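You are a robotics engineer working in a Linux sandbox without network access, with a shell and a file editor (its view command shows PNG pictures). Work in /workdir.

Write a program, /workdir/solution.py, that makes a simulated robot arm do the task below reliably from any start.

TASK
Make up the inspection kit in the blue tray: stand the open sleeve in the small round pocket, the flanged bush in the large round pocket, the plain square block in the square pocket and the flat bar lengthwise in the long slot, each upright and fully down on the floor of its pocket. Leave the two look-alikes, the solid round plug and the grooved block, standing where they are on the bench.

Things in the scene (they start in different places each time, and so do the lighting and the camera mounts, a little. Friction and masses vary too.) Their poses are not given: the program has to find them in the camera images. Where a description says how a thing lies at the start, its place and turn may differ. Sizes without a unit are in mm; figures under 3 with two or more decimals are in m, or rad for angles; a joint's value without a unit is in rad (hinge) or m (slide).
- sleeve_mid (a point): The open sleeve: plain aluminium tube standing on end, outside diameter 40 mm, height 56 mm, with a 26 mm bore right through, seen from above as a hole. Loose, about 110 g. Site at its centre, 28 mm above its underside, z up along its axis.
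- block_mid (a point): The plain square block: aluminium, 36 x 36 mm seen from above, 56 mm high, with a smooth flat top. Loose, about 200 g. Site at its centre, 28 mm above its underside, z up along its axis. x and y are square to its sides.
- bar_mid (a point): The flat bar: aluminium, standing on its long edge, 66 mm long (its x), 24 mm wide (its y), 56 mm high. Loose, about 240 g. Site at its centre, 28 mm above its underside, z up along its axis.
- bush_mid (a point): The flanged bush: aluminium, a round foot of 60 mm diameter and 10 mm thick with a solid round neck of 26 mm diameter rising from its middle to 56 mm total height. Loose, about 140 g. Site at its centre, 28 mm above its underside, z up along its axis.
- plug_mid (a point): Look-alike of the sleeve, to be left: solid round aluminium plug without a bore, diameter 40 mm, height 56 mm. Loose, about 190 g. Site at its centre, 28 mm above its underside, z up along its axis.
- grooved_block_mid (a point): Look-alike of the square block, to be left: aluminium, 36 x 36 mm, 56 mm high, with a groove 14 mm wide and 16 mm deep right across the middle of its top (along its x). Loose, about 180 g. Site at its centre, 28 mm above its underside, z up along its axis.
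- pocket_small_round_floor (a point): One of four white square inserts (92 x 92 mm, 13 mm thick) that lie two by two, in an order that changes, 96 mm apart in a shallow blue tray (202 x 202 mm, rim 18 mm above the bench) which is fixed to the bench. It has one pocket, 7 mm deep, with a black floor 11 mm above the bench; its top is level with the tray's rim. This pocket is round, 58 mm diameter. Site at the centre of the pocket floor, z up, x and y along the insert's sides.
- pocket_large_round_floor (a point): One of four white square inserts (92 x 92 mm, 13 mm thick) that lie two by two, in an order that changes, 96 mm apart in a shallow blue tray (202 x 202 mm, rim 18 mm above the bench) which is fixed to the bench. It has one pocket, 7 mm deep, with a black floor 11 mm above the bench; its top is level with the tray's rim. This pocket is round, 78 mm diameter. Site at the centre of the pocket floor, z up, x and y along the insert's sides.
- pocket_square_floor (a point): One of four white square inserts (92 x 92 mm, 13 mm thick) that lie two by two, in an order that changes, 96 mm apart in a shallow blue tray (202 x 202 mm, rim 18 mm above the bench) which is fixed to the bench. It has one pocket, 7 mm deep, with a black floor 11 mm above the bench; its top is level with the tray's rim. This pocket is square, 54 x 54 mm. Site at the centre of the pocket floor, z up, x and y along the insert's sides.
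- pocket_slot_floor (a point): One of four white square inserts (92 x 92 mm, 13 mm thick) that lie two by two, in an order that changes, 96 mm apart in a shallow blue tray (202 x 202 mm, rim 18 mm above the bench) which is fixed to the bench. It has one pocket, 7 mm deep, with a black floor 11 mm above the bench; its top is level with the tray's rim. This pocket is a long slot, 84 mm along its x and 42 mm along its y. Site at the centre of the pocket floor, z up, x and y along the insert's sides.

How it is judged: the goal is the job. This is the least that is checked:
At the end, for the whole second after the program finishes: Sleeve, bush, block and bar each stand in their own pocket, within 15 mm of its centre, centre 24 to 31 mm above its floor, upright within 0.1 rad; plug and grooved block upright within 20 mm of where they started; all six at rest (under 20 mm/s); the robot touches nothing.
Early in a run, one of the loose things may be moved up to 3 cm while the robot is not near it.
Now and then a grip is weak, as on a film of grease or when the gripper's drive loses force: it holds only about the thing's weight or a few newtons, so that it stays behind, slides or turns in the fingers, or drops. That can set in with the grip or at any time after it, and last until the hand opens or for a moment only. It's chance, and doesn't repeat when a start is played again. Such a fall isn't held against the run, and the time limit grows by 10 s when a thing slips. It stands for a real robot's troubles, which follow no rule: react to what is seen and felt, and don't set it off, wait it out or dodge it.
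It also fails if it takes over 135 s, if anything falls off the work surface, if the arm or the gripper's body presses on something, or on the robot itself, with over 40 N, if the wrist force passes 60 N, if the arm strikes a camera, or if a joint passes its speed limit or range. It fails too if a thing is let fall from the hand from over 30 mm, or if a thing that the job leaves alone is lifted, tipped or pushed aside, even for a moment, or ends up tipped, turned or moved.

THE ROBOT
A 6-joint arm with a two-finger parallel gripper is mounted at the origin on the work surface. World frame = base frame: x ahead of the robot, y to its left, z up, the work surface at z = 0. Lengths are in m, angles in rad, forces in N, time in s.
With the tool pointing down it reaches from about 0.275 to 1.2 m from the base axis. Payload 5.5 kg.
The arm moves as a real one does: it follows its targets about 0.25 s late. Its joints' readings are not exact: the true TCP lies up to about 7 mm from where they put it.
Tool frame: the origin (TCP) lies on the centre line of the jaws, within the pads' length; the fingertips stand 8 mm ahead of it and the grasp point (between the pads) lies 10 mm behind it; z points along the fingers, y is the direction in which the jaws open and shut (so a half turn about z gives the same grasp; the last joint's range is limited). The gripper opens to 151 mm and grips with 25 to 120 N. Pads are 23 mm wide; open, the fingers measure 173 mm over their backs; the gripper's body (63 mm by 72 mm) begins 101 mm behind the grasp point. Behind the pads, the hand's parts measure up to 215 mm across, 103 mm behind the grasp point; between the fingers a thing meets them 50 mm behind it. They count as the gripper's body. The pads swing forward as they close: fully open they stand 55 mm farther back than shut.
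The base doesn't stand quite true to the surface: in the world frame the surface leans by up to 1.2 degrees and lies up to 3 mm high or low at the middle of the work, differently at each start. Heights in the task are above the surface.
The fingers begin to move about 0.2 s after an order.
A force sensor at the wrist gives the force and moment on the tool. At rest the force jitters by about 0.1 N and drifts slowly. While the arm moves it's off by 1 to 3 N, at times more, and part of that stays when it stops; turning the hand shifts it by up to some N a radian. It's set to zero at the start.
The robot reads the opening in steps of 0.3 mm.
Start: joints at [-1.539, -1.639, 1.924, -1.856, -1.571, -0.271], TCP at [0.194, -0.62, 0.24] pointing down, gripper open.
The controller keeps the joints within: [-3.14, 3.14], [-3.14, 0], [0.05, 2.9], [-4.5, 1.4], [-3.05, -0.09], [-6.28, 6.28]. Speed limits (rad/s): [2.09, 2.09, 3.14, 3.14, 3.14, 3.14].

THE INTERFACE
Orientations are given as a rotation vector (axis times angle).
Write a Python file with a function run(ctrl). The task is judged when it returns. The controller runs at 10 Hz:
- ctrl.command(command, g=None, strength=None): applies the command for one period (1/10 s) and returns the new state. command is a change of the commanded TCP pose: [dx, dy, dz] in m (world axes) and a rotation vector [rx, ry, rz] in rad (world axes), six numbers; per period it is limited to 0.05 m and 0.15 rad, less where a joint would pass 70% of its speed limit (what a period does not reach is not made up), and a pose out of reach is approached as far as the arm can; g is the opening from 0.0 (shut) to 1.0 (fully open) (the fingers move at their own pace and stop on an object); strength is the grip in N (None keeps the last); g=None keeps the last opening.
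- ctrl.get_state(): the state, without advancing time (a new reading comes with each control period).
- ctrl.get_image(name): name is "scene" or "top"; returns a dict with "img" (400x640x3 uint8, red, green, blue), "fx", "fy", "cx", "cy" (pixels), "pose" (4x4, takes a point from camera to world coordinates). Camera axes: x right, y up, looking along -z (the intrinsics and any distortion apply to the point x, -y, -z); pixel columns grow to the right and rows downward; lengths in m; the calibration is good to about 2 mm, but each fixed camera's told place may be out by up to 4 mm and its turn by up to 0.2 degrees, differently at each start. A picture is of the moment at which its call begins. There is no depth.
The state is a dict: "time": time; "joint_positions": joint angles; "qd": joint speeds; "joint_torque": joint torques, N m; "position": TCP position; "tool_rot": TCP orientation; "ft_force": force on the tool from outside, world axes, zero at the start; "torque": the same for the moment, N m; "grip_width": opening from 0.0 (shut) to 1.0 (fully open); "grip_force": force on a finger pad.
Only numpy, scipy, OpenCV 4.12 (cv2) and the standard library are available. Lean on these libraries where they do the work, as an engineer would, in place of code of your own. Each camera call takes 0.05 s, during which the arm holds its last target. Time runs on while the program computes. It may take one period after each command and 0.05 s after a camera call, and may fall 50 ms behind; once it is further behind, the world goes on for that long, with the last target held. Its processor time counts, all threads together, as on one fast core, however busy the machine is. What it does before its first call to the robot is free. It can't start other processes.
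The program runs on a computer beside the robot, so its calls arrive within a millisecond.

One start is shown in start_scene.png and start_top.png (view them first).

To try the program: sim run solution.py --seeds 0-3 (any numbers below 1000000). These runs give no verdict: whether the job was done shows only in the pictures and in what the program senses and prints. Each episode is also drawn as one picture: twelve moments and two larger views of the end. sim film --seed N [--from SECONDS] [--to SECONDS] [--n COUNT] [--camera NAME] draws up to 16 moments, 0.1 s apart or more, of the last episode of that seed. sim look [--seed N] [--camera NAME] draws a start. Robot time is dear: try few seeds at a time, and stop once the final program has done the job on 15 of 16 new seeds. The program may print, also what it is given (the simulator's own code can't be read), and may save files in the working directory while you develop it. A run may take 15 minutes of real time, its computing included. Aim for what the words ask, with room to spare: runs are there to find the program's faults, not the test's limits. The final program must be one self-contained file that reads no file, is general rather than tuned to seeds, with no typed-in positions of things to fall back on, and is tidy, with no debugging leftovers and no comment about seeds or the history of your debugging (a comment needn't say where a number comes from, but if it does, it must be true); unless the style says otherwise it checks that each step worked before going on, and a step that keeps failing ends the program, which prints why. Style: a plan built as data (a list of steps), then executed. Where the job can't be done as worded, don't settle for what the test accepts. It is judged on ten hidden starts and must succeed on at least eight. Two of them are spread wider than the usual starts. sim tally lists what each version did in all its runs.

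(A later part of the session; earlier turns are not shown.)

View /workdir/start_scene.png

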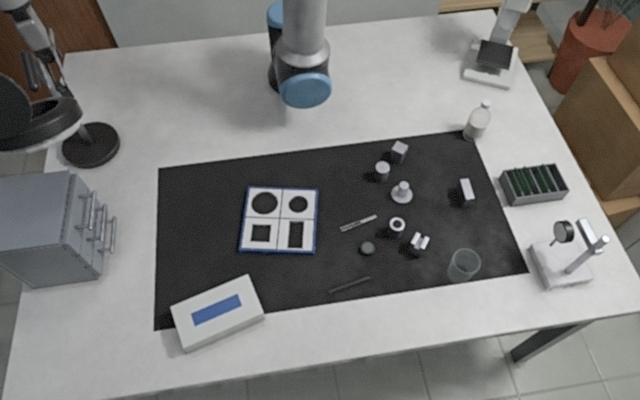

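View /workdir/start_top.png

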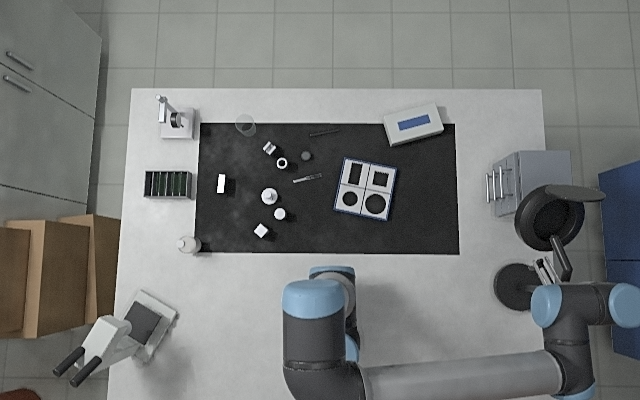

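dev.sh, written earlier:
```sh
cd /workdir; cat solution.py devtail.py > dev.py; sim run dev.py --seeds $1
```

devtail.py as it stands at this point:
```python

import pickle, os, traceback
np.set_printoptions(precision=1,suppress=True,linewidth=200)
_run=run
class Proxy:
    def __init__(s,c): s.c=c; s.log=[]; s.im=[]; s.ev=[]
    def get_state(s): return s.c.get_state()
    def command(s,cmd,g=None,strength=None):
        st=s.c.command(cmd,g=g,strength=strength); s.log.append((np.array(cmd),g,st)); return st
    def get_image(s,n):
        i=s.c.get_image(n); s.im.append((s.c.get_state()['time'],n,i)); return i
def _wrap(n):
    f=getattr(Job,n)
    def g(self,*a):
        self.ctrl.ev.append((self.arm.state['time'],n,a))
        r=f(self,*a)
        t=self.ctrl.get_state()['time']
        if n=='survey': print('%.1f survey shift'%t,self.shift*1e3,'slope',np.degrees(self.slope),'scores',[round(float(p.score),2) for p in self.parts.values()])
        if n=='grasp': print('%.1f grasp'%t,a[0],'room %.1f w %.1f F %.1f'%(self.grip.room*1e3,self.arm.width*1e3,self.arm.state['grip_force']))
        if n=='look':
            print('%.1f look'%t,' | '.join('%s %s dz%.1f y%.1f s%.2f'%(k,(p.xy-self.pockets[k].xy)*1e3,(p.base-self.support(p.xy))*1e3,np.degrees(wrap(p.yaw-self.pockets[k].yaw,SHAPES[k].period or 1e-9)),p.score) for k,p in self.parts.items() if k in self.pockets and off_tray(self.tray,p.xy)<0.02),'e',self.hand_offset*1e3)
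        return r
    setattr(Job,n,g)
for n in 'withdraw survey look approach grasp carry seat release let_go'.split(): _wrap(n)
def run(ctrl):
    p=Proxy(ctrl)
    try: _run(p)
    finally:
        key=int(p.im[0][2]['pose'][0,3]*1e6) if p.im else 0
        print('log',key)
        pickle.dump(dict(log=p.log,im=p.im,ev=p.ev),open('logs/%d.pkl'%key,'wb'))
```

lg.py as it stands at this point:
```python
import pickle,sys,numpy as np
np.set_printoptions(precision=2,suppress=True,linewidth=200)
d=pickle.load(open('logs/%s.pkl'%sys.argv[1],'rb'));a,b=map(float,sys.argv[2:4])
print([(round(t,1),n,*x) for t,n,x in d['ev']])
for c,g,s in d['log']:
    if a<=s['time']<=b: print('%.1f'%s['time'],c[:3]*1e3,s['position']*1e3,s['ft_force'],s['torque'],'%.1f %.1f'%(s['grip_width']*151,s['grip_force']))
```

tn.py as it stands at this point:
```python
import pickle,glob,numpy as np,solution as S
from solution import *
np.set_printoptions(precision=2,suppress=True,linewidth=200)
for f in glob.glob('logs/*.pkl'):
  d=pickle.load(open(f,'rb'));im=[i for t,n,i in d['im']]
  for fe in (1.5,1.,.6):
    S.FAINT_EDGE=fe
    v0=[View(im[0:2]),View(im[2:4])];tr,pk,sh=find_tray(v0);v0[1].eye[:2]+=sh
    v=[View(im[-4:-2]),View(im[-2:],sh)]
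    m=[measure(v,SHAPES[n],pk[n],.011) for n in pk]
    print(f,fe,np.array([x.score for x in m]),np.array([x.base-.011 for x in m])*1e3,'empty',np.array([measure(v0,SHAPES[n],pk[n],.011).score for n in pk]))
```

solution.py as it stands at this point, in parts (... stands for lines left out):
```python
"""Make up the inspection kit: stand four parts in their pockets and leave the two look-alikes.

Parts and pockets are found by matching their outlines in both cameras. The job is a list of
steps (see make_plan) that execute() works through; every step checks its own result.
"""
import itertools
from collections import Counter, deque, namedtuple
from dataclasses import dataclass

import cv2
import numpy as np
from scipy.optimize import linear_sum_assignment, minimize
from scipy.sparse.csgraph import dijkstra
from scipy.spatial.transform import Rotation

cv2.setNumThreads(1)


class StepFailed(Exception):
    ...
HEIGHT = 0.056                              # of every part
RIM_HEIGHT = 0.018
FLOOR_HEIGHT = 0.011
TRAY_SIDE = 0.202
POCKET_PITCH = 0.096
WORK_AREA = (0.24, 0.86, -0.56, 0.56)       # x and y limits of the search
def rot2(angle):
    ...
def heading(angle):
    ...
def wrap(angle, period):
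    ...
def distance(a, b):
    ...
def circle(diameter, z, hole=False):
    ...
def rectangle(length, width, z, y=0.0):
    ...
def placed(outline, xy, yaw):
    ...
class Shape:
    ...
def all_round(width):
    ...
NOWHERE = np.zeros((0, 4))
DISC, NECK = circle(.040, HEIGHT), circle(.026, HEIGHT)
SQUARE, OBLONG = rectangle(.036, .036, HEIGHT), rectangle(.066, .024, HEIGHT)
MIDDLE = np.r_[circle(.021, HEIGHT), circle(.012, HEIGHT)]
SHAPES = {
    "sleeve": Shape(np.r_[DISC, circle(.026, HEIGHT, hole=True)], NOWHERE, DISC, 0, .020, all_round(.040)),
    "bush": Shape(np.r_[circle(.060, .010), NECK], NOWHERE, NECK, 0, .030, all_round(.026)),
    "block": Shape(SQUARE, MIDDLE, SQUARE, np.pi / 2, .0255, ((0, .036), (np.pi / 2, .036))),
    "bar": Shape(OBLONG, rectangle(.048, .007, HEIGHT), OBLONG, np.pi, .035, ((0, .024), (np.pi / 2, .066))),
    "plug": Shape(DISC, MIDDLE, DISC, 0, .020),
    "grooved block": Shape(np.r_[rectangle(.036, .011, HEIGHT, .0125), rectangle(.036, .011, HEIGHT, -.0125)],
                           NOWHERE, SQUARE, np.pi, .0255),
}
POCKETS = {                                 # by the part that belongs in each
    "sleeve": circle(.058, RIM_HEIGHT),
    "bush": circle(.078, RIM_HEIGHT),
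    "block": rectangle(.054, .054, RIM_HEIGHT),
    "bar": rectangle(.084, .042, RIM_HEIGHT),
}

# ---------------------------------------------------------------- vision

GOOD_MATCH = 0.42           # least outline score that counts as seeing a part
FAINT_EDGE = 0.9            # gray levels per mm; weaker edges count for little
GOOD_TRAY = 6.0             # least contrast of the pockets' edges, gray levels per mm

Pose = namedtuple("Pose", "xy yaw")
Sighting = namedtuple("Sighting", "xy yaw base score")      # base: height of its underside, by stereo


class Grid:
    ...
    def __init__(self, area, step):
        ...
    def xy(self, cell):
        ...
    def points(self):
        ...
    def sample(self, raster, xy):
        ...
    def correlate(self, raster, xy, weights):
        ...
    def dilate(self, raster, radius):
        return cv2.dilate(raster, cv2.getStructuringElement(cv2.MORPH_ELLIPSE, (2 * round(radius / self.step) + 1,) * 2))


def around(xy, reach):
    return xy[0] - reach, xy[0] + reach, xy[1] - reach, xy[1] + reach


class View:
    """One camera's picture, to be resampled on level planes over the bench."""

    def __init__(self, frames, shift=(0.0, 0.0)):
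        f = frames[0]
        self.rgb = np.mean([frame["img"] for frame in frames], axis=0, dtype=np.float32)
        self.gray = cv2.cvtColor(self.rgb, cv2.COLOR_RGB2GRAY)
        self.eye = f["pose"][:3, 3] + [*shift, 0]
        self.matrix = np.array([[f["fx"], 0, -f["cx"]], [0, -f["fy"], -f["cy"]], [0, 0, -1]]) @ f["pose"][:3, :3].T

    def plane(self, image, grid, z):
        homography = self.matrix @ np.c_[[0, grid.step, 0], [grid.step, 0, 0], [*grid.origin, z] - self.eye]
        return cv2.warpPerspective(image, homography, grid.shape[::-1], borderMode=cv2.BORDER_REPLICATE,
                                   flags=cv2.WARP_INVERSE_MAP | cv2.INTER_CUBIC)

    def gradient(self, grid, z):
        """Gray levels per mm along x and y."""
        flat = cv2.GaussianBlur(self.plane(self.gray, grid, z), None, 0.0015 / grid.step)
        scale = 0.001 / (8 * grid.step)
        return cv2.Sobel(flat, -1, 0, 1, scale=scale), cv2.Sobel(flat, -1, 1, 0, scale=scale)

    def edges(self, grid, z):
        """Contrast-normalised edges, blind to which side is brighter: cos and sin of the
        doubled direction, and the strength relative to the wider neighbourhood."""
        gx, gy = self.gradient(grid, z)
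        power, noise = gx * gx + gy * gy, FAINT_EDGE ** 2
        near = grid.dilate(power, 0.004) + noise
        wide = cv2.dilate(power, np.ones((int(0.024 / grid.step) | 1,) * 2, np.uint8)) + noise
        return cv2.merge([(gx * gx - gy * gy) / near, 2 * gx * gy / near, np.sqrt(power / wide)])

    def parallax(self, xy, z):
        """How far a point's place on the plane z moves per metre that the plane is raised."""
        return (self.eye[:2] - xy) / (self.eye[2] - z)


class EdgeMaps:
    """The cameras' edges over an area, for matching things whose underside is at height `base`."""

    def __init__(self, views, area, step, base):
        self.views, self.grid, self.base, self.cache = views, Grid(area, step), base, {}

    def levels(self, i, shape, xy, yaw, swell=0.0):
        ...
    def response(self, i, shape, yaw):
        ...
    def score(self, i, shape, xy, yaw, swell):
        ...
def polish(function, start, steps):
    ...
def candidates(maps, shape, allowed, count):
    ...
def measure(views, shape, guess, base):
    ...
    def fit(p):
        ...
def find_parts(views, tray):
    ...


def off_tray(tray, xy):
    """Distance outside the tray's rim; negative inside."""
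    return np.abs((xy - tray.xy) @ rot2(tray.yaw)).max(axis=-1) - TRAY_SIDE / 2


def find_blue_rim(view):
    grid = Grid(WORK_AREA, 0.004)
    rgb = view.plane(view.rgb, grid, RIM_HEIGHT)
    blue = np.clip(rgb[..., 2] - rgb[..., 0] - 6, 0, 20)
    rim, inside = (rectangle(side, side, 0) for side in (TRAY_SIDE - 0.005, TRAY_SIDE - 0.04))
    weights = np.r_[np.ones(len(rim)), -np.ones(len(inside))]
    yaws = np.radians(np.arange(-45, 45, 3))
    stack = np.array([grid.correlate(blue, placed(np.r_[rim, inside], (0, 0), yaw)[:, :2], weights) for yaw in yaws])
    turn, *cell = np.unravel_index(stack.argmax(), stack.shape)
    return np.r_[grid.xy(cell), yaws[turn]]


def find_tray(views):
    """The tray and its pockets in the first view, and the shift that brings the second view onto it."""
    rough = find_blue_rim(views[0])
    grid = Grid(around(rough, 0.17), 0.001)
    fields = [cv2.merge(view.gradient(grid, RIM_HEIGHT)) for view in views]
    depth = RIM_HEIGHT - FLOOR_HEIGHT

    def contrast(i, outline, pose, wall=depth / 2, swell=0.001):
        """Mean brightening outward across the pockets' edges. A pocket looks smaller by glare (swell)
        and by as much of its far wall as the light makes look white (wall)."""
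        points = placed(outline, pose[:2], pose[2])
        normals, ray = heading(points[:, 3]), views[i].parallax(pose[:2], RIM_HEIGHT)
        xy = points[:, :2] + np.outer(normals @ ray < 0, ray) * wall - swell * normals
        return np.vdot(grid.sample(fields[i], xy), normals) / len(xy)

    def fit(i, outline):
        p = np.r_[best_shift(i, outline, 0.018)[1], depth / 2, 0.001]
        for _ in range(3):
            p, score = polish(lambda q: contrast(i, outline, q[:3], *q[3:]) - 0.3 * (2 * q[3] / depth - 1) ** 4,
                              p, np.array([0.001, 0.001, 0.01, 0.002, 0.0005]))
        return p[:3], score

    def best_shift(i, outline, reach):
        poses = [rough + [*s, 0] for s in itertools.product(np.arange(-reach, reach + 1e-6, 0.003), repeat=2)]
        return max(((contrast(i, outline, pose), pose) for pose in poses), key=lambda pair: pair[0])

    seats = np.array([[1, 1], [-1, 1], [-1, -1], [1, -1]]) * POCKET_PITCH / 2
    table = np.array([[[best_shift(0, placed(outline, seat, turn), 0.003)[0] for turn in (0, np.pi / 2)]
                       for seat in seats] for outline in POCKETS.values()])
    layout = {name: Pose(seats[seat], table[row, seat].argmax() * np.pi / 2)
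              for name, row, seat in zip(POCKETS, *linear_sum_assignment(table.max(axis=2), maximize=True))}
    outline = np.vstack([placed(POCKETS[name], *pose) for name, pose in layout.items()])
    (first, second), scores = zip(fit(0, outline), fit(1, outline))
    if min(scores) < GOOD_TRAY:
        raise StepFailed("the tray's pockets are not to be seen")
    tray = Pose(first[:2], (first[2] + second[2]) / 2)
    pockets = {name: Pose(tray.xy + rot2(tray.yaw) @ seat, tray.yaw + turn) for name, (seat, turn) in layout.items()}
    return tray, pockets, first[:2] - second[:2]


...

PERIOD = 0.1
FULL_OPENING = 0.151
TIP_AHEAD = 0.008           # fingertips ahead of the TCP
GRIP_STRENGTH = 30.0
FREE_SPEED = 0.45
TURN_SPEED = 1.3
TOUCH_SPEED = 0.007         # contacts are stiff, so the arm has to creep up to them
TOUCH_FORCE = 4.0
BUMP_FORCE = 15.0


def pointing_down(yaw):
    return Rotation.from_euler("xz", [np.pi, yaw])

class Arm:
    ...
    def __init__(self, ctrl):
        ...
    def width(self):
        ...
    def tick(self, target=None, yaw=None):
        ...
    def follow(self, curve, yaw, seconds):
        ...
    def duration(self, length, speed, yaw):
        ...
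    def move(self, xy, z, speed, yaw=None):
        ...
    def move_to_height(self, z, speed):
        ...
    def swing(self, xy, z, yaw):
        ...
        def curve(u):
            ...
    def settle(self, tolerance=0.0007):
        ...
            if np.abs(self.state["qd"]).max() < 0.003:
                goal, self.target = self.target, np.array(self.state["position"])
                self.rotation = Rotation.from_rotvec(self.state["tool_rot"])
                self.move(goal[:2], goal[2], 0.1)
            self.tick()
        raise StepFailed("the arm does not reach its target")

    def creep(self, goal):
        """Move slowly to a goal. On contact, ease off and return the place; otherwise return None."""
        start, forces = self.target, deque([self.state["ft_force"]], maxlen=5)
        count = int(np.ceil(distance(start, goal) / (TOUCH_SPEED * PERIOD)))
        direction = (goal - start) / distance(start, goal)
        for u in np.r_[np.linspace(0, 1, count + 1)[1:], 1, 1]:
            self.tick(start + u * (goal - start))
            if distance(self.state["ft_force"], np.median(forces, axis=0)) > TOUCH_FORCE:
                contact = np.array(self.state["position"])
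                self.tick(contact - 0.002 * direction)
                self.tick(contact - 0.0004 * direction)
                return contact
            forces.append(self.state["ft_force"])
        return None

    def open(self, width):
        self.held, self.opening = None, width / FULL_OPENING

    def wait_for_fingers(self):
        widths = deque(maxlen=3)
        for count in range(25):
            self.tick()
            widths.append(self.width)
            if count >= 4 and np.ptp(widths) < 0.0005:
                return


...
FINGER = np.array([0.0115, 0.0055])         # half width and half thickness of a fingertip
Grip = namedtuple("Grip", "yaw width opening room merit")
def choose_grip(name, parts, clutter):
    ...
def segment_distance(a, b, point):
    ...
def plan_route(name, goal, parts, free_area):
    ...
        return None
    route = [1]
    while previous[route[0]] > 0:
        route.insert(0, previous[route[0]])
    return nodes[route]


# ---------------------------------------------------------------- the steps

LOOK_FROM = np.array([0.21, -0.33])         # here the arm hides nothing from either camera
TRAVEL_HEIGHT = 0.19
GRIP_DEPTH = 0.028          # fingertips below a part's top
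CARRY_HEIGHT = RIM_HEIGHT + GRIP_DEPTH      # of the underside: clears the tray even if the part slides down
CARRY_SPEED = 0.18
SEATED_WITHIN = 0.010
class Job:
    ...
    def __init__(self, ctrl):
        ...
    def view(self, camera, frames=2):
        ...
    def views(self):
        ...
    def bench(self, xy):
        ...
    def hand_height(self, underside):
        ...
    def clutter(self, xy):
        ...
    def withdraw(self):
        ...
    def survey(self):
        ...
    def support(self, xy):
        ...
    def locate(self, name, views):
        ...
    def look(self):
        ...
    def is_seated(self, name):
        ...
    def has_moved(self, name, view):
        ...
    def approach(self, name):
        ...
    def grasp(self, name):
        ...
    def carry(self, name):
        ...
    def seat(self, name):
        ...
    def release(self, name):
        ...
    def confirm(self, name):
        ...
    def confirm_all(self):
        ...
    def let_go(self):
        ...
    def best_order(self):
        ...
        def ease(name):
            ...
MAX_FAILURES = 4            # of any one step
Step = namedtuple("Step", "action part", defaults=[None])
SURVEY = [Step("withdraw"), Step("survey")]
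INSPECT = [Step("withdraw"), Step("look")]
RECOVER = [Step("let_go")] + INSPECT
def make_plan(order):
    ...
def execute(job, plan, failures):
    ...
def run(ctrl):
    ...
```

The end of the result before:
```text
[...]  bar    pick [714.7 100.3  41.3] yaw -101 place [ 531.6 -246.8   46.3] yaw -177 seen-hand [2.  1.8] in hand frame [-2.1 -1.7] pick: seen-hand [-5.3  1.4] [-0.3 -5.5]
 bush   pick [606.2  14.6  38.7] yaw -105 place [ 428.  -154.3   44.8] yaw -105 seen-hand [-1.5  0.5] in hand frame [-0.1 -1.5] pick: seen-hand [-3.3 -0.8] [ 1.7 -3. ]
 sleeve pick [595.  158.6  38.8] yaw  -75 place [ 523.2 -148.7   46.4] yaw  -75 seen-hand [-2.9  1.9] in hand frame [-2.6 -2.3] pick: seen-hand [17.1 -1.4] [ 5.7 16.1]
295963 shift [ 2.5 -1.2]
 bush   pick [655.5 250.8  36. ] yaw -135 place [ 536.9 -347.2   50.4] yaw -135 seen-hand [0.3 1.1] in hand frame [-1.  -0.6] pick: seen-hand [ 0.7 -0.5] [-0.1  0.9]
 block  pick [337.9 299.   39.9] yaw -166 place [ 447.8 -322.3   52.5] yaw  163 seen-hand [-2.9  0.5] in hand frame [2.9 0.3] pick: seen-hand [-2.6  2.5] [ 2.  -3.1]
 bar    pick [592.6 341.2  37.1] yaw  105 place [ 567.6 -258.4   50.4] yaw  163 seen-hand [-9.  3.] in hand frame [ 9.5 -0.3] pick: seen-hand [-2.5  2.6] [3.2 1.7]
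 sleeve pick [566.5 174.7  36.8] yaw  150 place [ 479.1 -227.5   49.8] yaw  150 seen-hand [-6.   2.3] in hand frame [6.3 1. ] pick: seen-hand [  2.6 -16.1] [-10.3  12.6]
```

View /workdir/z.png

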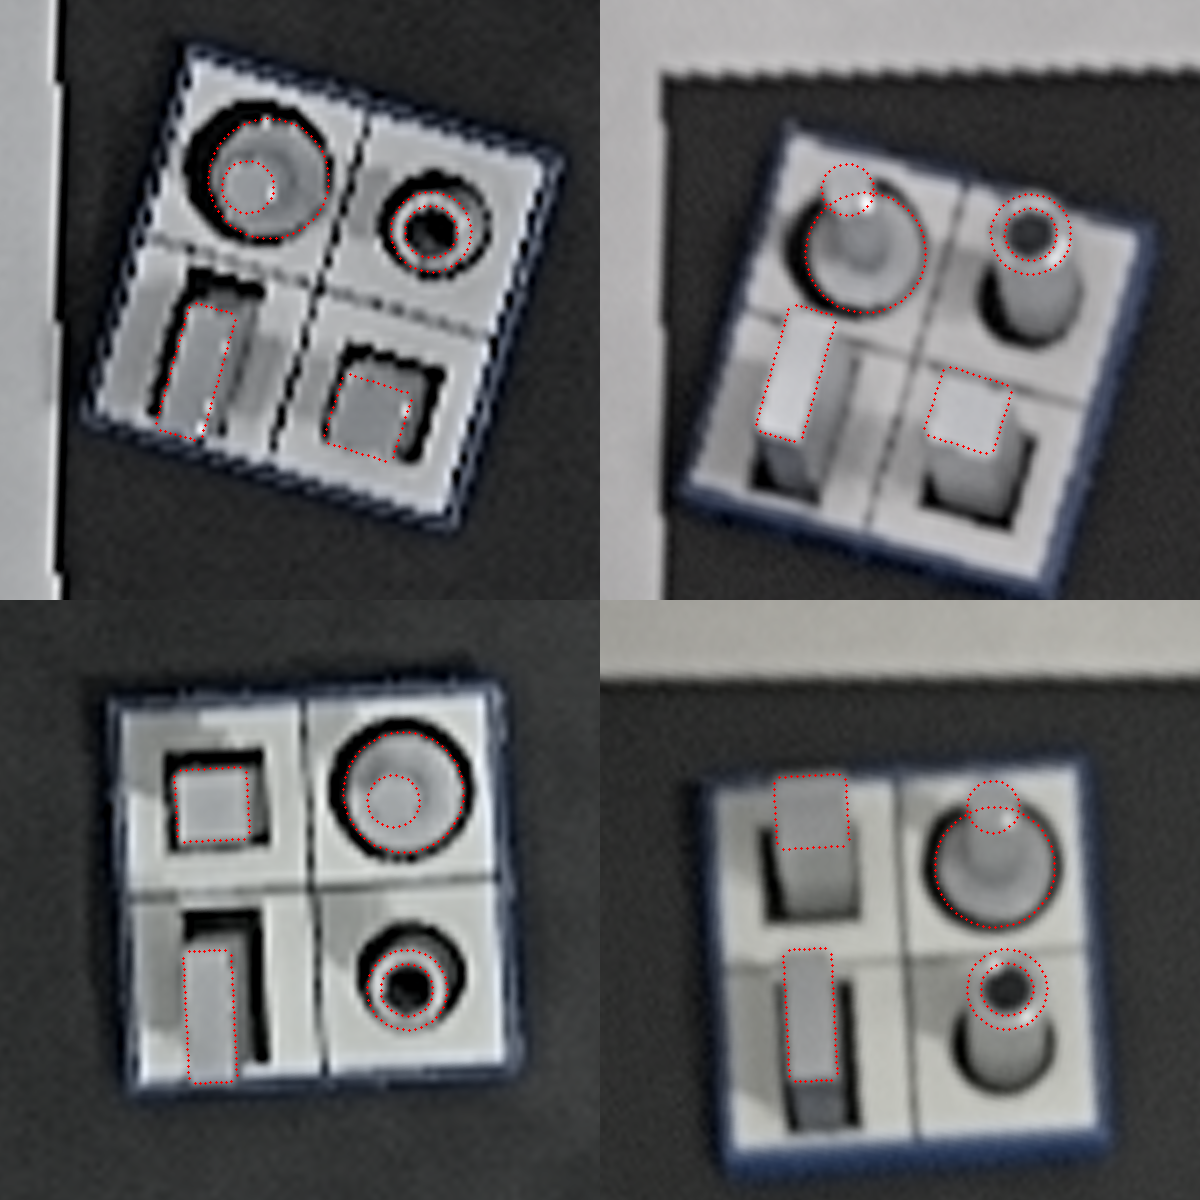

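```bash
cd /workdir; python3 - <<'E'
s=open('solution.py').read()
def rep(a,b):
    global s
    assert s.count(a)==1,(s.count(a),a); s=s.replace(a,b)
def cut(a,b,new):
    global s
    i=s.index(a);j=s.index(b,i) if b else len(s); s=s[:i]+new+s[j:]
rep("import linear_sum_assignment, minimize","import least_squares, linear_sum_assignment, minimize")
cut("class View:","    def edges(self",'''class View:
    """One camera's picture, to be resampled on level planes over the bench."""

    def __init__(self, frames):
        f = frames[0]
        self.rgb = np.mean([frame["img"] for frame in frames], axis=0, dtype=np.float32)
        self.gray = cv2.cvtColor(self.rgb, cv2.COLOR_RGB2GRAY)
        self.eye = np.array(f["pose"][:3, 3])
        self.matrix = np.array([[f["fx"], 0, -f["cx"]], [0, -f["fy"], -f["cy"]], [0, 0, -1]]) @ f["pose"][:3, :3].T
        self.empty_tray = None      # an earlier picture, and the tray's mask in it

    def remember_tray(self, tray):
        pixels = (np.c_[tray_corners(tray, 0.006), np.full(4, RIM_HEIGHT)] - self.eye) @ self.matrix.T
        corners = np.rint(pixels[:, :2] / pixels[:, 2:]).astype(np.int32)
        self.empty_tray = self.gray, cv2.fillConvexPoly(np.zeros_like(self.gray), corners, 1.0)

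    def plane(self, image, grid, z):
        homography = self.matrix @ np.c_[[0, grid.step, 0], [grid.step, 0, 0], [*grid.origin, z] - self.eye]
        return cv2.warpPerspective(image, homography, grid.shape[::-1], borderMode=cv2.BORDER_REPLICATE,
                                   flags=cv2.WARP_INVERSE_MAP | cv2.INTER_CUBIC)

    def gradient(self, grid, z):
        """Gray levels per mm along x and y, without the edges of the empty tray once that is known."""
        def slopes(image):
            flat = cv2.GaussianBlur(self.plane(image, grid, z), None, 0.0015 / grid.step)
            return np.array([cv2.Sobel(flat, -1, 0, 1), cv2.Sobel(flat, -1, 1, 0)]) * np.float32(0.001 / (8 * grid.step))

        now = slopes(self.gray)
        if self.empty_tray is None:
            return now
        old = slopes(self.empty_tray[0]) * self.plane(self.empty_tray[1], grid, z)
        still_there = np.clip(np.sum(now * old, axis=0) / (np.sum(old * old, axis=0) + 1), 0, 1)
        return now - still_there * old

''')
rep("cv2.merge(view.gradient(grid, RIM_HEIGHT))","np.dstack(view.gradient(grid, RIM_HEIGHT))")
rep('''def find_blue_rim''','''def tray_corners(tray, margin):
    return tray.xy + (TRAY_SIDE / 2 + margin) * np.sqrt(2) * heading(tray.yaw + np.pi * np.arange(0.25, 2, 0.5))


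def find_blue_rim''')
rep('''TOUCH_SPEED = 0.007         # contacts are stiff, so the arm has to creep up to them
TOUCH_FORCE = 4.0''','''TOUCH_FORCE = 3.5''')
rep('def creep(self, goal):\n        """Move slowly to a goal. On contact, ease off and return the place; otherwise return None."""',
'def creep(self, goal, speed):\n        """Move slowly, for contacts are stiff. On contact, ease off and return the place; otherwise None."""')
rep("(TOUCH_SPEED * PERIOD)","(speed * PERIOD)")
rep("count = int(np.ceil(distance(start, goal) / (speed * PERIOD)))\n        direction = (goal - start) / distance(start, goal)",
    "length = distance(start, goal) + 1e-9\n        count, direction = int(np.ceil(length / (speed * PERIOD))), (goal - start) / length")
cut("# ---------------------------------------------------------------- the steps",None,'''# ---------------------------------------------------------------- hand-eye offset


class HandOffset:
    """Where the cameras see the hand, less where the arm reports it: a Kalman estimate of a fixed
    shift, a shift that turns with the base, and a slight scaling and turning of the whole bench."""

    def __init__(self, shift):
        self.mean = np.r_[shift, np.zeros(4)]
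        self.variance = np.diag(np.square([0.003, 0.003, 0.003, 0.0025, 0.003, 0.0025]))

    @staticmethod
    def terms(xy):
        polar = rot2(np.arctan2(xy[1], xy[0]))
        x, y = xy - [np.mean(WORK_AREA[:2]), 0]
        return np.c_[np.eye(2), polar, [[x, -y], [y, x]]]

    def at(self, xy):
        return self.terms(xy) @ self.mean

    def learn(self, pick, seen_before, place, seen_after):
        """The jaws centre a part between the pads; along the pads it keeps the offset it was picked with."""
        kept = np.outer(heading(place.yaw), heading(pick.yaw))
        model = self.terms(place.xy) - kept @ self.terms(pick.xy)
        surprise = seen_after - place.xy - kept @ (seen_before - pick.xy) - model @ self.mean
        spread = np.linalg.inv(model @ self.variance @ model.T + 0.0013 ** 2 * np.eye(2))
        if surprise @ spread @ surprise < 16:       # more than that is a part that shifted in the fingers
            gain = self.variance @ model.T @ spread
            self.mean = self.mean + gain @ surprise
            self.variance = self.variance - gain @ model @ self.variance


# ---------------------------------------------------------------- the steps

CAMERAS = ("top", "scene")
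LOOK_FROM = np.array([0.21, -0.33])         # here the arm hides nothing from either camera
TRAVEL_HEIGHT = 0.19
GRIP_DEPTH = 0.028                          # fingertips below a part's top
CARRY_HEIGHT = RIM_HEIGHT + GRIP_DEPTH      # of the underside: clears the tray even if the part slides down
CARRY_SPEED = 0.18
SET_DOWN_SPEED = 0.009
FEEL_SPEED = 0.014
BARE_FINGER_SPEED = 0.005
PLAY = 0.009                                # between a centred part and the wall of its pocket


class Job:
    """What is known about the bench, and the steps that change it. Places are as the top camera sees them."""

    def __init__(self, ctrl):
        self.ctrl, self.arm = ctrl, Arm(ctrl)
        self.first_views, self.parts = {}, {}
        self.put_down = set()       # parts that were felt to be in their pockets when let go
        self.seated = set()         # those of them that are also seen there
        self.doubted = set()        # parts that seemed to have moved, until a look finds that they have

    # ------------------------------------------------------------ knowledge

    def view(self, camera, frames=2):
        view = View([self.ctrl.get_image(camera) for _ in range(frames)])
        if camera in self.first_views:
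            view.eye, view.empty_tray = self.first_views[camera].eye, self.first_views[camera].empty_tray
        return view

    def bench(self, xy):
        """Height of the bench by stereo, which puts it at zero under the tray."""
        return float(self.slope @ (xy - self.tray.xy))

    def support(self, xy):
        """Height of the lowest thing that a part at xy can stand on."""
        return self.bench(xy) + (FLOOR_HEIGHT if off_tray(self.tray, xy) < 0 else 0)

    def hand_place(self, xy):
        return xy - self.offset.at(xy)

    def hand_height(self, underside):
        """TCP height at which the fingers hold a part that has its underside at a stereo height."""
        return underside + self.level + HEIGHT - GRIP_DEPTH + TIP_AHEAD

    def clutter(self, xy):
        """From 0 on bare bench to 1 where the first picture showed any edge."""
        return self.grid.sample(self.busy, xy)

    def locate(self, name, views):
        """Find a part again, searching ever farther from where it was last known to be."""
        shape, last = SHAPES[name], self.parts[name]
        found = measure(views, shape, last, self.support(last.xy))
        if found.score > 0.85 * last.score and distance(found.xy, last.xy) < 0.002:
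            return found
        self.doubted.discard(name)
        for reach in (0.09, 0.25):
            maps = EdgeMaps(views, around(last.xy, reach), 0.002, self.support(last.xy))
            allowed = np.all([distance(maps.grid.points(), part.xy) > 0.03
                              for other, part in self.parts.items() if other != name], axis=0)
            sightings = [measure(views, shape, guess, self.support(guess.xy))
                         for guess in candidates(maps, shape, allowed, 3)]
            found = max(sightings + [found], key=lambda sighting: sighting.score)
            if found.score > (FAIR_MATCH if name in self.put_down and self.in_pocket(name, found) else GOOD_MATCH):
                return found
        raise StepFailed(f"the {name} is not to be seen standing")

    def in_pocket(self, name, sighting):
        pocket, period = self.pockets[name], SHAPES[name].period
        askew = abs(wrap(sighting.yaw - pocket.yaw, period)) if period else 0
        return distance(sighting.xy, pocket.xy) < PLAY + 0.003 and askew < 0.25

    def moved_parts(self, but=None):
        """New places of the bench parts that the scene camera, looking past the hand, shows elsewhere."""
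        view, moved = self.view("scene", 1), {}
        for name in sorted(set(self.parts) - self.seated - {but}):
            part, shape = self.parts[name], SHAPES[name]
            maps = EdgeMaps([view], around(part.xy, 0.08), 0.0015, part.base)
            points = maps.grid.points()
            turns = np.arange(0, shape.period - 1e-6, np.radians(15)) if shape.period else [0.0]
            stack = np.array([maps.response(0, shape, part.yaw + turn) for turn in turns])
            here = stack[0][distance(points, part.xy) < 0.004].max()
            best = np.where(distance(points, part.xy) < 0.036, stack.max(axis=0), 0)
            print("  moved?", name, round(here, 2), round(best.max(), 2)) if best.max() > here + .01 or here < .4 else 0  # DEV
            if best.max() > max(GOOD_MATCH, 1.15 * here):
                moved[name] = points[np.unravel_index(best.argmax(), best.shape)]
        return moved

    def best_order(self):
        """The parts still to be placed: any astray on the tray, then by room for the fingers,
        then those whose pockets lie behind the others."""
        def rank(name):
            astray = off_tray(self.tray, self.parts[name].xy) < 0
            room = min(choose_grip(name, self.parts, self.clutter).room, 0.013)
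            return astray + room + 0.02 * distance(self.pockets[name].xy, self.stock)

        return sorted(set(self.pockets) - self.seated, key=rank, reverse=True)

    # ------------------------------------------------------------ looking

    def withdraw(self):
        """Take the empty hand up and out of the cameras' view."""
        arm = self.arm
        if arm.target[2] < TRAVEL_HEIGHT - 0.05:
            arm.move_to_height(TRAVEL_HEIGHT - 0.05, 0.25)
        arm.swing(LOOK_FROM, TRAVEL_HEIGHT, arm.yaw + np.clip(-np.pi / 4 - arm.yaw, -1, 1))
        arm.settle(0.03)

    def survey(self):
        """Find the tray, the parts and the lean of the bench."""
        views = [self.view(camera) for camera in CAMERAS]
        self.tray, self.pockets, shift = find_tray(views)
        self.shift = shift  # DEV
        views[1].eye[:2] += shift
        self.parts = find_parts(views, self.tray)
        places = np.array([part.xy for part in self.parts.values()])
        bases = np.array([part.base for part in self.parts.values()])
        self.slope = least_squares(lambda slope: np.r_[(places - self.tray.xy) @ slope - bases, 0.04 * slope],
                                   np.zeros(2), loss="soft_l1", f_scale=0.001).x
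        self.stock = places.mean(axis=0)
        self.level = -self.bench((self.stock + self.tray.xy) / 2)
        self.offset = HandOffset(0.5 * shift)       # the truth is likely between the two cameras
        self.free_area = cv2.convexHull(np.r_[places, tray_corners(self.tray, 0)].astype(np.float32))
        self.grid = Grid(WORK_AREA, 0.003)
        self.busy = self.grid.dilate(np.clip(np.hypot(*views[0].gradient(self.grid, 0.03)) - 0.8, 0, 1), 0.006)
        for view in views:
            view.remember_tray(self.tray)
        self.first_views = dict(zip(CAMERAS, views))

    def look(self):
        """Bring all parts' poses up to date and note which are seated."""
        views = [self.view(camera) for camera in CAMERAS]
        for name in self.parts:
            self.parts[name] = self.locate(name, views)
        self.seated = {name for name in self.put_down if self.in_pocket(name, self.parts[name])}

    def confirm(self, name):
        """Check that the part is seated, and learn from where it stands how the hand is offset."""
        if name not in self.seated:
            raise StepFailed(f"the {name} is not seated in its pocket")
        self.offset.learn(*self.picked, self.released, self.parts[name].xy)

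    def confirm_all(self):
        missing = sorted(set(self.pockets) - self.seated)
        if missing:
            raise StepFailed(f"not seated: {', '.join(missing)}")

    # ------------------------------------------------------------ handling

    def approach(self, name):
        """Bring the open hand over a part and make sure that nothing there has moved meanwhile."""
        arm, part = self.arm, self.parts[name]
        self.grip = choose_grip(name, self.parts, self.clutter)
        if self.grip.room < 0.003:
            raise StepFailed(f"there is no room for the fingers beside the {name}")
        arm.open(self.grip.opening)
        arm.swing(self.hand_place(part.xy), TRAVEL_HEIGHT, arm.yaw + wrap(self.grip.yaw - arm.yaw, np.pi))
        arm.settle(0.01)
        for other, xy in self.moved_parts().items():
            if distance(xy, part.xy) < 0.11 and other not in self.doubted:
                self.doubted.add(other)
                raise StepFailed(f"the {other} seems to have moved")

    def grasp(self, name):
        """Lower the fingers round the part, by feel if room is tight, and close them."""
        arm, part = self.arm, self.parts[name]
        height = self.hand_height(self.bench(part.xy) if off_tray(self.tray, part.xy) > 0.02 else part.base)
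        if self.grip.room < 0.012:
            arm.move_to_height(height + GRIP_DEPTH + 0.006, 0.2)
            arm.settle()
            if arm.creep(np.r_[arm.target[:2], height + GRIP_DEPTH - 0.014], BARE_FINGER_SPEED) is not None:
                raise StepFailed(f"a finger came down on something at the {name}")
        arm.move_to_height(height, 0.17)
        arm.settle(0.004)
        self.put_down.discard(name)
        arm.close()
        if abs(arm.width - self.grip.width) > 0.005:
            raise StepFailed(f"the fingers closed to {arm.width * 1000:.0f} mm, which is not the {name}")
        arm.held = arm.width
        self.picked = Pose(arm.target[:2], arm.yaw), part.xy

    def carry(self, name):
        """Lift the part and take it over its pocket: low, and round the other parts where there is a way."""
        arm, part, pocket, period = self.arm, self.parts[name], self.pockets[name], SHAPES[name].period
        turn, start_yaw = wrap(pocket.yaw - part.yaw, period) if period else 0.0, arm.yaw
        obstacles = dict(self.parts)
        for other, xy in self.moved_parts(but=name).items():
            obstacles[other] = obstacles[other]._replace(xy=xy)
        route, lift = plan_route(name, pocket.xy, obstacles, self.free_area), CARRY_HEIGHT
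        if route is None:
            route, lift = [pocket.xy], FLOOR_HEIGHT + HEIGHT + GRIP_DEPTH
        print("  route", len(route), lift)  # DEV
        legs = distance(route, np.vstack([part.xy, *route[:-1]])) + 1e-6
        try:
            arm.move_to_height(self.hand_height(self.bench(part.xy) + lift), 0.1)
            arm.settle(0.008)
            for xy, share in zip(route, legs / legs.sum()):
                arm.move(self.hand_place(xy), self.hand_height(self.bench(xy) + lift), CARRY_SPEED, arm.yaw + share * turn)
                arm.settle(0.008)
            if lift > CARRY_HEIGHT:
                arm.move_to_height(self.hand_height(self.bench(pocket.xy) + CARRY_HEIGHT), 0.1)
            arm.settle(0.0015)
        finally:
            xy = arm.state["position"][:2]
            self.parts[name] = part._replace(xy=xy + self.offset.at(xy), yaw=part.yaw + arm.yaw - start_yaw)

    def set_down(self):
        """Lower the held part until it stands, and return the hand's height there."""
        arm = self.arm
        lowest = min(arm.target[2], self.hand_height(self.support(arm.target[:2])) - 0.009)
        contact = arm.creep(np.r_[arm.target[:2], lowest], SET_DOWN_SPEED)
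        if contact is None:
            raise StepFailed("the part met no firm floor")
        print("  contact %.1f" % ((contact[2] - self.hand_height(self.support(arm.target[:2]))) * 1e3))  # DEV
        return contact[2]

    def feel_wall(self, name, height):
        """Move the part sideways just clear of what it stood on. If that meets a wall it is
        inside the pocket, and is moved back to the middle."""
        arm = self.arm
        outward = np.r_[heading(arm.yaw + np.pi / 2), 0]
        outward *= np.copysign(1, outward[:2] @ (self.pockets[name].xy - self.tray.xy))
        start = np.r_[arm.target[:2], height + 0.002]
        arm.tick(start)
        arm.tick()
        wall = arm.creep(start + (2 * PLAY + 0.003) * outward, FEEL_SPEED)
        print("  wall", None if wall is None else round((wall - start) @ outward * 1e3, 1))  # DEV
        if wall is None:
            return False
        middle = np.r_[wall[:2], start[2]] - PLAY * outward
        other_wall = arm.creep(middle, FEEL_SPEED)
        if other_wall is not None:
            arm.move((wall + other_wall)[:2] / 2, start[2], FEEL_SPEED)
        return True

    def seat(self, name):
        """Stand the part on the floor of its pocket. If it lands on the rim, try a ring of places around."""
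        arm, level = self.arm, np.inf
        ring = 0.010 * heading(arm.yaw + np.radians([90, 270, 30, 210, 150, 330]))
        for spot in arm.target[:2] + np.r_[[[0, 0]], ring]:
            if np.isfinite(level):
                arm.tick(np.r_[arm.target[:2], level + 0.0025])
                arm.move(spot, level + 0.0025, 0.04)
                arm.settle(0.002)
            height = self.set_down()
            if height < level - (RIM_HEIGHT - FLOOR_HEIGHT) / 2:
                level = height
                if self.feel_wall(name, level) and self.set_down() < level + 0.002:
                    return
        raise StepFailed(f"the {name} does not go into its pocket")

    def release(self, name):
        arm = self.arm
        arm.let_go()
        if arm.width < self.grip.width + 0.015:
            raise StepFailed(f"the fingers did not let go of the {name}")
        self.put_down.add(name)
        self.released = Pose(arm.state["position"][:2], arm.yaw)

    def free_hand(self):
        """After a failure: set down a part that is still held, and open the fingers."""
        if self.arm.held is not None:
            with contextlib.suppress(StepFailed):
                self.set_down()
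        if self.arm.opening == 0:
            self.arm.let_go()


# ---------------------------------------------------------------- the plan

MAX_FAILURES = 4            # of any one step

SURVEY = [("withdraw",), ("survey",)]
INSPECT = [("withdraw",), ("look",)]
RECOVER = [("free_hand",)] + INSPECT


def make_plan(order):
    """The steps, each (action, arguments...), that put the given parts in their pockets."""
    plan = []
    for name in order:
        plan += [(action, name) for action in ("approach", "grasp", "carry", "seat", "release")]
        plan += INSPECT + [("confirm", name)]
    return plan + [("confirm_all",)]


def execute(job, plan, failures):
    """Work through a plan. If a step fails, count that, say why and return False."""
    for step in plan:
        try:
            getattr(job, step[0])(*step[1:])
        except StepFailed as failure:
            failures[step] += 1
            print(f"{job.arm.state['time']:.1f} s, {' '.join(step)}: {failure}")
            return False
    return True


def run(ctrl):
    job, failures = Job(ctrl), Counter()
    while max(failures.values(), default=0) < MAX_FAILURES:
        if (execute(job, RECOVER if job.parts else SURVEY, failures)
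                and execute(job, make_plan(job.best_order()), failures)):
            print(f"The kit is complete after {job.arm.state['time']:.1f} s.")
            return
    print(f"Giving up: the step '{' '.join(max(failures, key=failures.get))}' failed {MAX_FAILURES} times.")
    execute(job, [("free_hand",), ("withdraw",)], failures)
''')
rep("import itertools\n","import contextlib\nimport itertools\n")
rep("FAINT_EDGE = 0.9","FAIR_MATCH = 0.30           # the same for a part in the pocket that it was felt to enter\nFAINT_EDGE = 0.9")
cut("    def wait_for_fingers","\n\n# ----",'''    def close(self):
        self.opening = 0.0
        self.wait_for_fingers()

    def let_go(self):
        self.open(self.width + 0.026)
        self.wait_for_fingers()

    def wait_for_fingers(self):
        widths = deque(maxlen=2)
        for count in range(25):
            self.tick()
            widths.append(self.width)
            if count >= 4 and np.ptp(widths) < 0.0005:
                return
''')
open('solution.py','w').write(s)
d=open('devtail.py').read()
d=d.replace("let_go'","free_hand'").replace("'e',self.hand_offset*1e3","'e',self.offset.mean*1e3")
open('devtail.py','w').write(d)
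E
cat > common.py <<'E'
import pickle,numpy as np
from solution import *
np.set_printoptions(precision=2,suppress=True,linewidth=200)
def load(k):
    d=pickle.load(open(k if '/' in k else 'logs/%s.pkl'%k,'rb'));im=[i for t,n,i in d['im']]
    v0=[View(im[0:2]),View(im[2:4])];tr,pk,sh=find_tray(v0);v0[1].eye[:2]+=sh
    for w in v0:w.remember_tray(tr)
    def views(j):
        v=[View(im[j:j+2]),View(im[j+2:j+4])]
        for a,b in zip(v,v0):a.eye,a.empty_tray=b.eye,b.empty_tray
        return v
    return d,im,tr,pk,views
E
cat > tn.py <<'E'
from common import *
import glob
for f in glob.glob('logs/*.pkl'):
    d,im,tr,pk,views=load(f);v=views(len(im)-4)
    out=[]
    for n in pk:
        maps=EdgeMaps(v,around(pk[n].xy,.09),.002,.011)
        out.append(max((measure(v,SHAPES[n],g,.011) for g in candidates(maps,SHAPES[n],distance(maps.grid.points(),pk[n].xy)<.05,3)),key=lambda s:s.score))
    print(f,np.array([x.score for x in out]),np.array([x.base-.011 for x in out])*1e3,np.array([x.xy-pk[n].xy for x,n in zip(out,pk)]).ravel()*1e3)
E
python3 tn.py; sh dev.sh 2,5,6,7
```

```text
logs/265629.pkl [0.45 0.56 0.5  0.55] [-0.58 -2.68 -3.25  3.02] [-1.03  2.78  2.01  1.39 -2.35  5.78  8.06  0.65]
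logs/295963.pkl [0.55 0.57 0.37 0.55] [ 2.33 -1.3  -0.03 -1.39] [-0.43  2.75 -2.74  4.66 -0.59 -1.68 -6.38  0.08]
logs/279520.pkl [0.52 0.41 0.24 0.41] [-0.66 -1.52 -5.51 -1.54] [-1.24  5.65  2.95  5.99 -5.76  3.57  3.62  6.53]
logs/303267.pkl [0.55 0.59 0.53 0.61] [-0.08 -1.95 -1.86 -0.48] [-4.22  8.19  0.78  2.81  0.42  1.63 -1.14  2.01]
logs/291302.pkl [0.56 0.57 0.47 0.57] [-2.24 -1.41  0.81 -0.85] [-1.29  0.57  1.4   1.57 -4.18  4.21 -1.78  1.05]
seed 2: ran (103.17 s, 2.52 s of it while the program computed)
  peaks (forces smoothed over 0.04 s; joint_speed as a share of its limit): {'wrist_N': 19.5, 'joint_speed': 0.62}
  printed:
    2.5 survey shift [ 1.1 -4.7] slope [0.7 0.7] scores [0.5, 0.58, 0.79, 0.75, 0.78, 0.7]
      moved? bar -0.0 0.76
    5.2 s, approach bar: the bar seems to have moved
    8.3 look  e [ 0.5 -2.3  0.   0.   0.   0. ]
    13.3 grasp bar room 16.0 w 65.4 F 34.2
      moved? grooved block 0.25 0.31
      route 2 0.046
      contact -0.2
      wall 7.0
      contact -0.1
    29.7 look bar [0.4 8.8] dz2.1 y0.6 s0.36 e [ 0.5 -2.3  0.   0.   0.   0. ]
    35.0 grasp bush room 16.0 w 24.3 F 30.5
      route 2 0.046
      contact 0.5
      wall 9.2
      contact 0.5
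    51.3 look bush [-5.4  8.1] dz1.0 y0.0 s0.34 | bar [0.5 8.6] dz1.6 y0.3 s0.37 e [ 4.6 -1.8 -3.7 -0.4 -4.6 -0.3]
    55.7 grasp block room 16.0 w 35.2 F 32.0
      route 1 0.046
      contact -0.1
      wall 7.0
      contact 0.0
    69.8 look bush [-5.4  8.1] dz1.1 y0.0 s0.33 | block [2.4 0.1] dz0.9 y2.2 s0.32 | bar [0.4 8.3] dz1.5 y0.7 s0.39 e [ 4.4 -1.4 -4.3  0.9 -4.8  0.2]
    74.3 grasp sleeve room 16.0 w 38.0 F 31.4
      route 1 0.046
    84.3 s, seat sleeve: the part met no firm floor
    87.5 look sleeve [-0.4 -2.3] dz-0.9 y0.0 s0.49 | bush [-5.4  8. ] dz1.5 y0.0 s0.34 | block [2.6 0.4] dz1.4 y2.7 s0.34 | bar [0.3 8.5] dz1.5 y0.3 s0.39 e [ 5.3 -0.7 -4.1  1.6 -4.7  0.6]
    90.9 grasp sleeve room 16.0 w 38.8 F 30.6
      route 1 0.046
      contact -0.5
      wall 8.0
      contact -0.5
    101.9 look sleeve [6.6 2.8] dz-1.3 y0.0 s0.39 | bush [-5.3  8.1] dz1.3 y0.0 s0.34 | block [2.8 0.3] dz1.5 y2.7 s0.32 | bar [0.3 8.5] dz1.5 y0.3 s0.38 e [ 5.3 -0.7 -4.1  1.6 -4.7  0.6]
    The kit is complete after 101.6 s.
    log 279520
seed 5: ran (81.43 s, 2.27 s of it while the program computed)
  peaks (forces smoothed over 0.04 s; joint_speed as a share of its limit): {'wrist_N': 32.87, 'joint_speed': 0.62}
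  printed:
    2.5 survey shift [-2.1  2.5] slope [-0.1  1.2] scores [0.78, 0.67, 0.79, 0.8, 0.82, 0.83]
      moved? block -0.21 0.83
      moved? bush 0.38 0.38
    7.5 grasp bar room 16.0 w 22.9 F 31.2
      moved? block -0.22 0.83
      moved? plug 0.08 0.16
      route 1 0.095
      contact 0.7
      wall 11.7
      contact 0.8
    22.8 look bar [-1.5 -8.6] dz-2.0 y0.9 s0.52 e [-1.   1.3  0.   0.   0.   0. ]
      moved? block -0.12 0.25
      moved? grooved block 0.34 0.5
    25.1 s, approach sleeve: the grooved block seems to have moved
    27.6 look bar [-0.9 -8.6] dz-0.7 y0.8 s0.53 e [-0.8  2.6 -0.2  1.  -0.2 -0. ]
      moved? block -0.19 0.24
      moved? grooved block 0.34 0.49
    32.2 grasp sleeve room 16.0 w 38.0 F 31.4
      moved? block -0.06 0.12
      moved? grooved block 0.13 0.34
      route 1 0.046
      contact 0.6
      wall 12.1
      contact 0.6
    45.5 look sleeve [7.3 4.6] dz-0.3 y-0.0 s0.46 | bar [-0.8 -8.6] dz-1.0 y0.8 s0.52 e [-0.8  2.6 -0.2  1.  -0.2 -0. ]
    49.6 grasp block room 16.0 w 35.2 F 31.6
      route 1 0.046
      contact 1.1
      wall 9.5
      contact 0.9
    62.1 look sleeve [7.4 4.5] dz-0.2 y-0.0 s0.46 | block [-7.3  1.2] dz2.1 y-0.8 s0.51 | bar [-0.9 -8.6] dz-0.8 y0.8 s0.52 e [-2.2  2.6 -2.3  0.8 -0.6 -0.4]
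    66.6 grasp bush room 16.0 w 24.6 F 29.7
      route 1 0.046
      contact 1.7
      wall 9.8
      contact 1.9
    80.1 look sleeve [7.3 4.6] dz-0.4 y-0.0 s0.46 | bush [3.6 6.4] dz-1.6 y-0.0 s0.34 | block [-7.4  1.2] dz2.4 y-0.2 s0.51 | bar [-0.9 -8.6] dz-1.0 y1.0 s0.52 e [-1.9  2.4 -1.6  0.5 -0.8 -0.6]
    The kit is complete after 79.8 s.
    log 285228
seed 6: ran (82.09 s, 2.44 s of it while the program computed)
  peaks (forces smoothed over 0.04 s; joint_speed as a share of its limit): {'wrist_N': 41.62, 'joint_speed': 0.67}
  printed:
    2.5 survey shift [-0.9 -2.9] slope [-0.5  0.1] scores [0.74, 0.67, 0.82, 0.81, 0.8, 0.75]
      moved? sleeve -0.06 0.73
    4.4 s, approach bush: the sleeve seems to have moved
    6.6 look  e [-0.5 -1.4  0.   0.   0.   0. ]
    10.8 grasp bush room 16.0 w 24.6 F 29.7
      route 1 0.046
      contact 0.5
      wall 7.1
      contact 0.4
    24.1 look bush [0.4 0.9] dz-1.2 y-0.0 s0.63 e [-0.5 -1.4  0.   0.   0.   0. ]
      moved? sleeve 0.33 0.33
    28.8 grasp block room 16.0 w 35.2 F 31.3
      moved? sleeve 0.27 0.27
      route 1 0.046
      contact 0.2
      wall 10.3
      contact 0.1
    42.9 look bush [0.4 0.9] dz-0.8 y-0.0 s0.64 | block [8.8 2. ] dz-2.8 y-0.6 s0.54 e [-1.1 -1.3 -1.4 -0.1 -0.3 -0.1]
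    47.5 grasp sleeve room 16.0 w 38.8 F 30.3
      route 1 0.046
      contact 0.3
      wall 9.8
      contact 0.1
    61.0 look sleeve [0.5 1.4] dz0.7 y-0.0 s0.71 | bush [0.4 0.9] dz-0.9 y-0.0 s0.63 | block [8.7 2.1] dz-3.1 y-0.5 s0.54 e [-1.6 -1.5 -2.1  0.7 -1.1  0.4]
      moved? plug 0.1 0.15
    66.2 grasp bar room 16.0 w 23.2 F 31.8
      moved? plug 0.04 0.13
      route 2 0.046
      contact 0.2
      wall 9.6
      contact 0.1
    80.8 look sleeve [0.3 1.5] dz0.6 y-0.0 s0.71 | bush [0.4 0.9] dz-0.9 y-0.0 s0.64 | block [8.6 2.1] dz-3.3 y-0.3 s0.54 | bar [0.9 7.5] dz-1.9 y0.0 s0.73 e [-1.7 -1.9 -2.3  1.3 -1.1  0.7]
    The kit is complete after 80.4 s.
    log 336281
seed 7: ran (83.49 s, 2.09 s of it while the program computed)
  peaks (forces smoothed over 0.04 s; joint_speed as a share of its limit): {'wrist_N': 23.23, 'joint_speed': 0.7}
  printed:
    2.5 survey shift [ 2.2 -2.8] slope [0.2 0.6] scores [0.84, 0.66, 0.85, 0.81, 0.78, 0.67]
      moved? bush 0.05 0.68
    7.7 grasp bar room 16.0 w 23.2 F 30.9
      moved? bush 0.06 0.7
      route 1 0.095
      contact -2.2
      wall 11.9
      contact -2.4
    25.2 look bar [ -0.6 -10.3] dz-1.6 y-1.1 s0.45 e [ 1.1 -1.4  0.   0.   0.   0. ]
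      moved? bush 0.31 0.31
      moved? grooved block 0.35 0.35
    30.0 grasp sleeve room 16.0 w 38.3 F 31.3
      moved? grooved block 0.16 0.27
      route 1 0.046
      contact -3.2
      wall 7.9
      contact -3.3
    44.1 look sleeve [-8.2 -3.1] dz-1.5 y0.0 s0.52 | bar [ -0.9 -10.4] dz-2.0 y-0.8 s0.45 e [ 1.4 -1.7 -0.1  1.1 -0.1  0.8]
    49.6 grasp block room 16.0 w 35.2 F 31.9
      route 1 0.046
      contact 0.7
      wall 11.8
      contact 0.9
    63.8 look sleeve [-8.2 -3.1] dz-1.9 y0.0 s0.52 | block [-1.3  3.4] dz1.1 y1.8 s0.47 | bar [ -0.7 -10.3] dz-0.8 y-0.9 s0.44 e [ 1.3 -1.9 -1.7  0.9 -0.8  0.6]
    68.1 grasp bush room 16.0 w 24.6 F 29.8
      route 1 0.046
      contact -1.2
      wall 9.6
      contact -1.2
    82.2 look sleeve [-8.2 -3.2] dz-1.9 y0.0 s0.52 | bush [-1.9 10.2] dz0.9 y0.0 s0.32 | block [-0.9  3.5] dz1.2 y1.8 s0.47 | bar [ -0.8 -10.4] dz-1.7 y-0.9 s0.44 e [-0.7 -1.6 -3.   1.8 -1.   0.8]
    The kit is complete after 81.9 s.
    log 257594
seed 2 drawn, picture: /workdir/pics/film_28_2.png
seed 5 drawn, picture: /workdir/pics/film_28_5.png
seed 6 drawn, picture: /workdir/pics/film_28_6.png
seed 7 drawn, picture: /workdir/pics/film_28_7.png
4 run
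```

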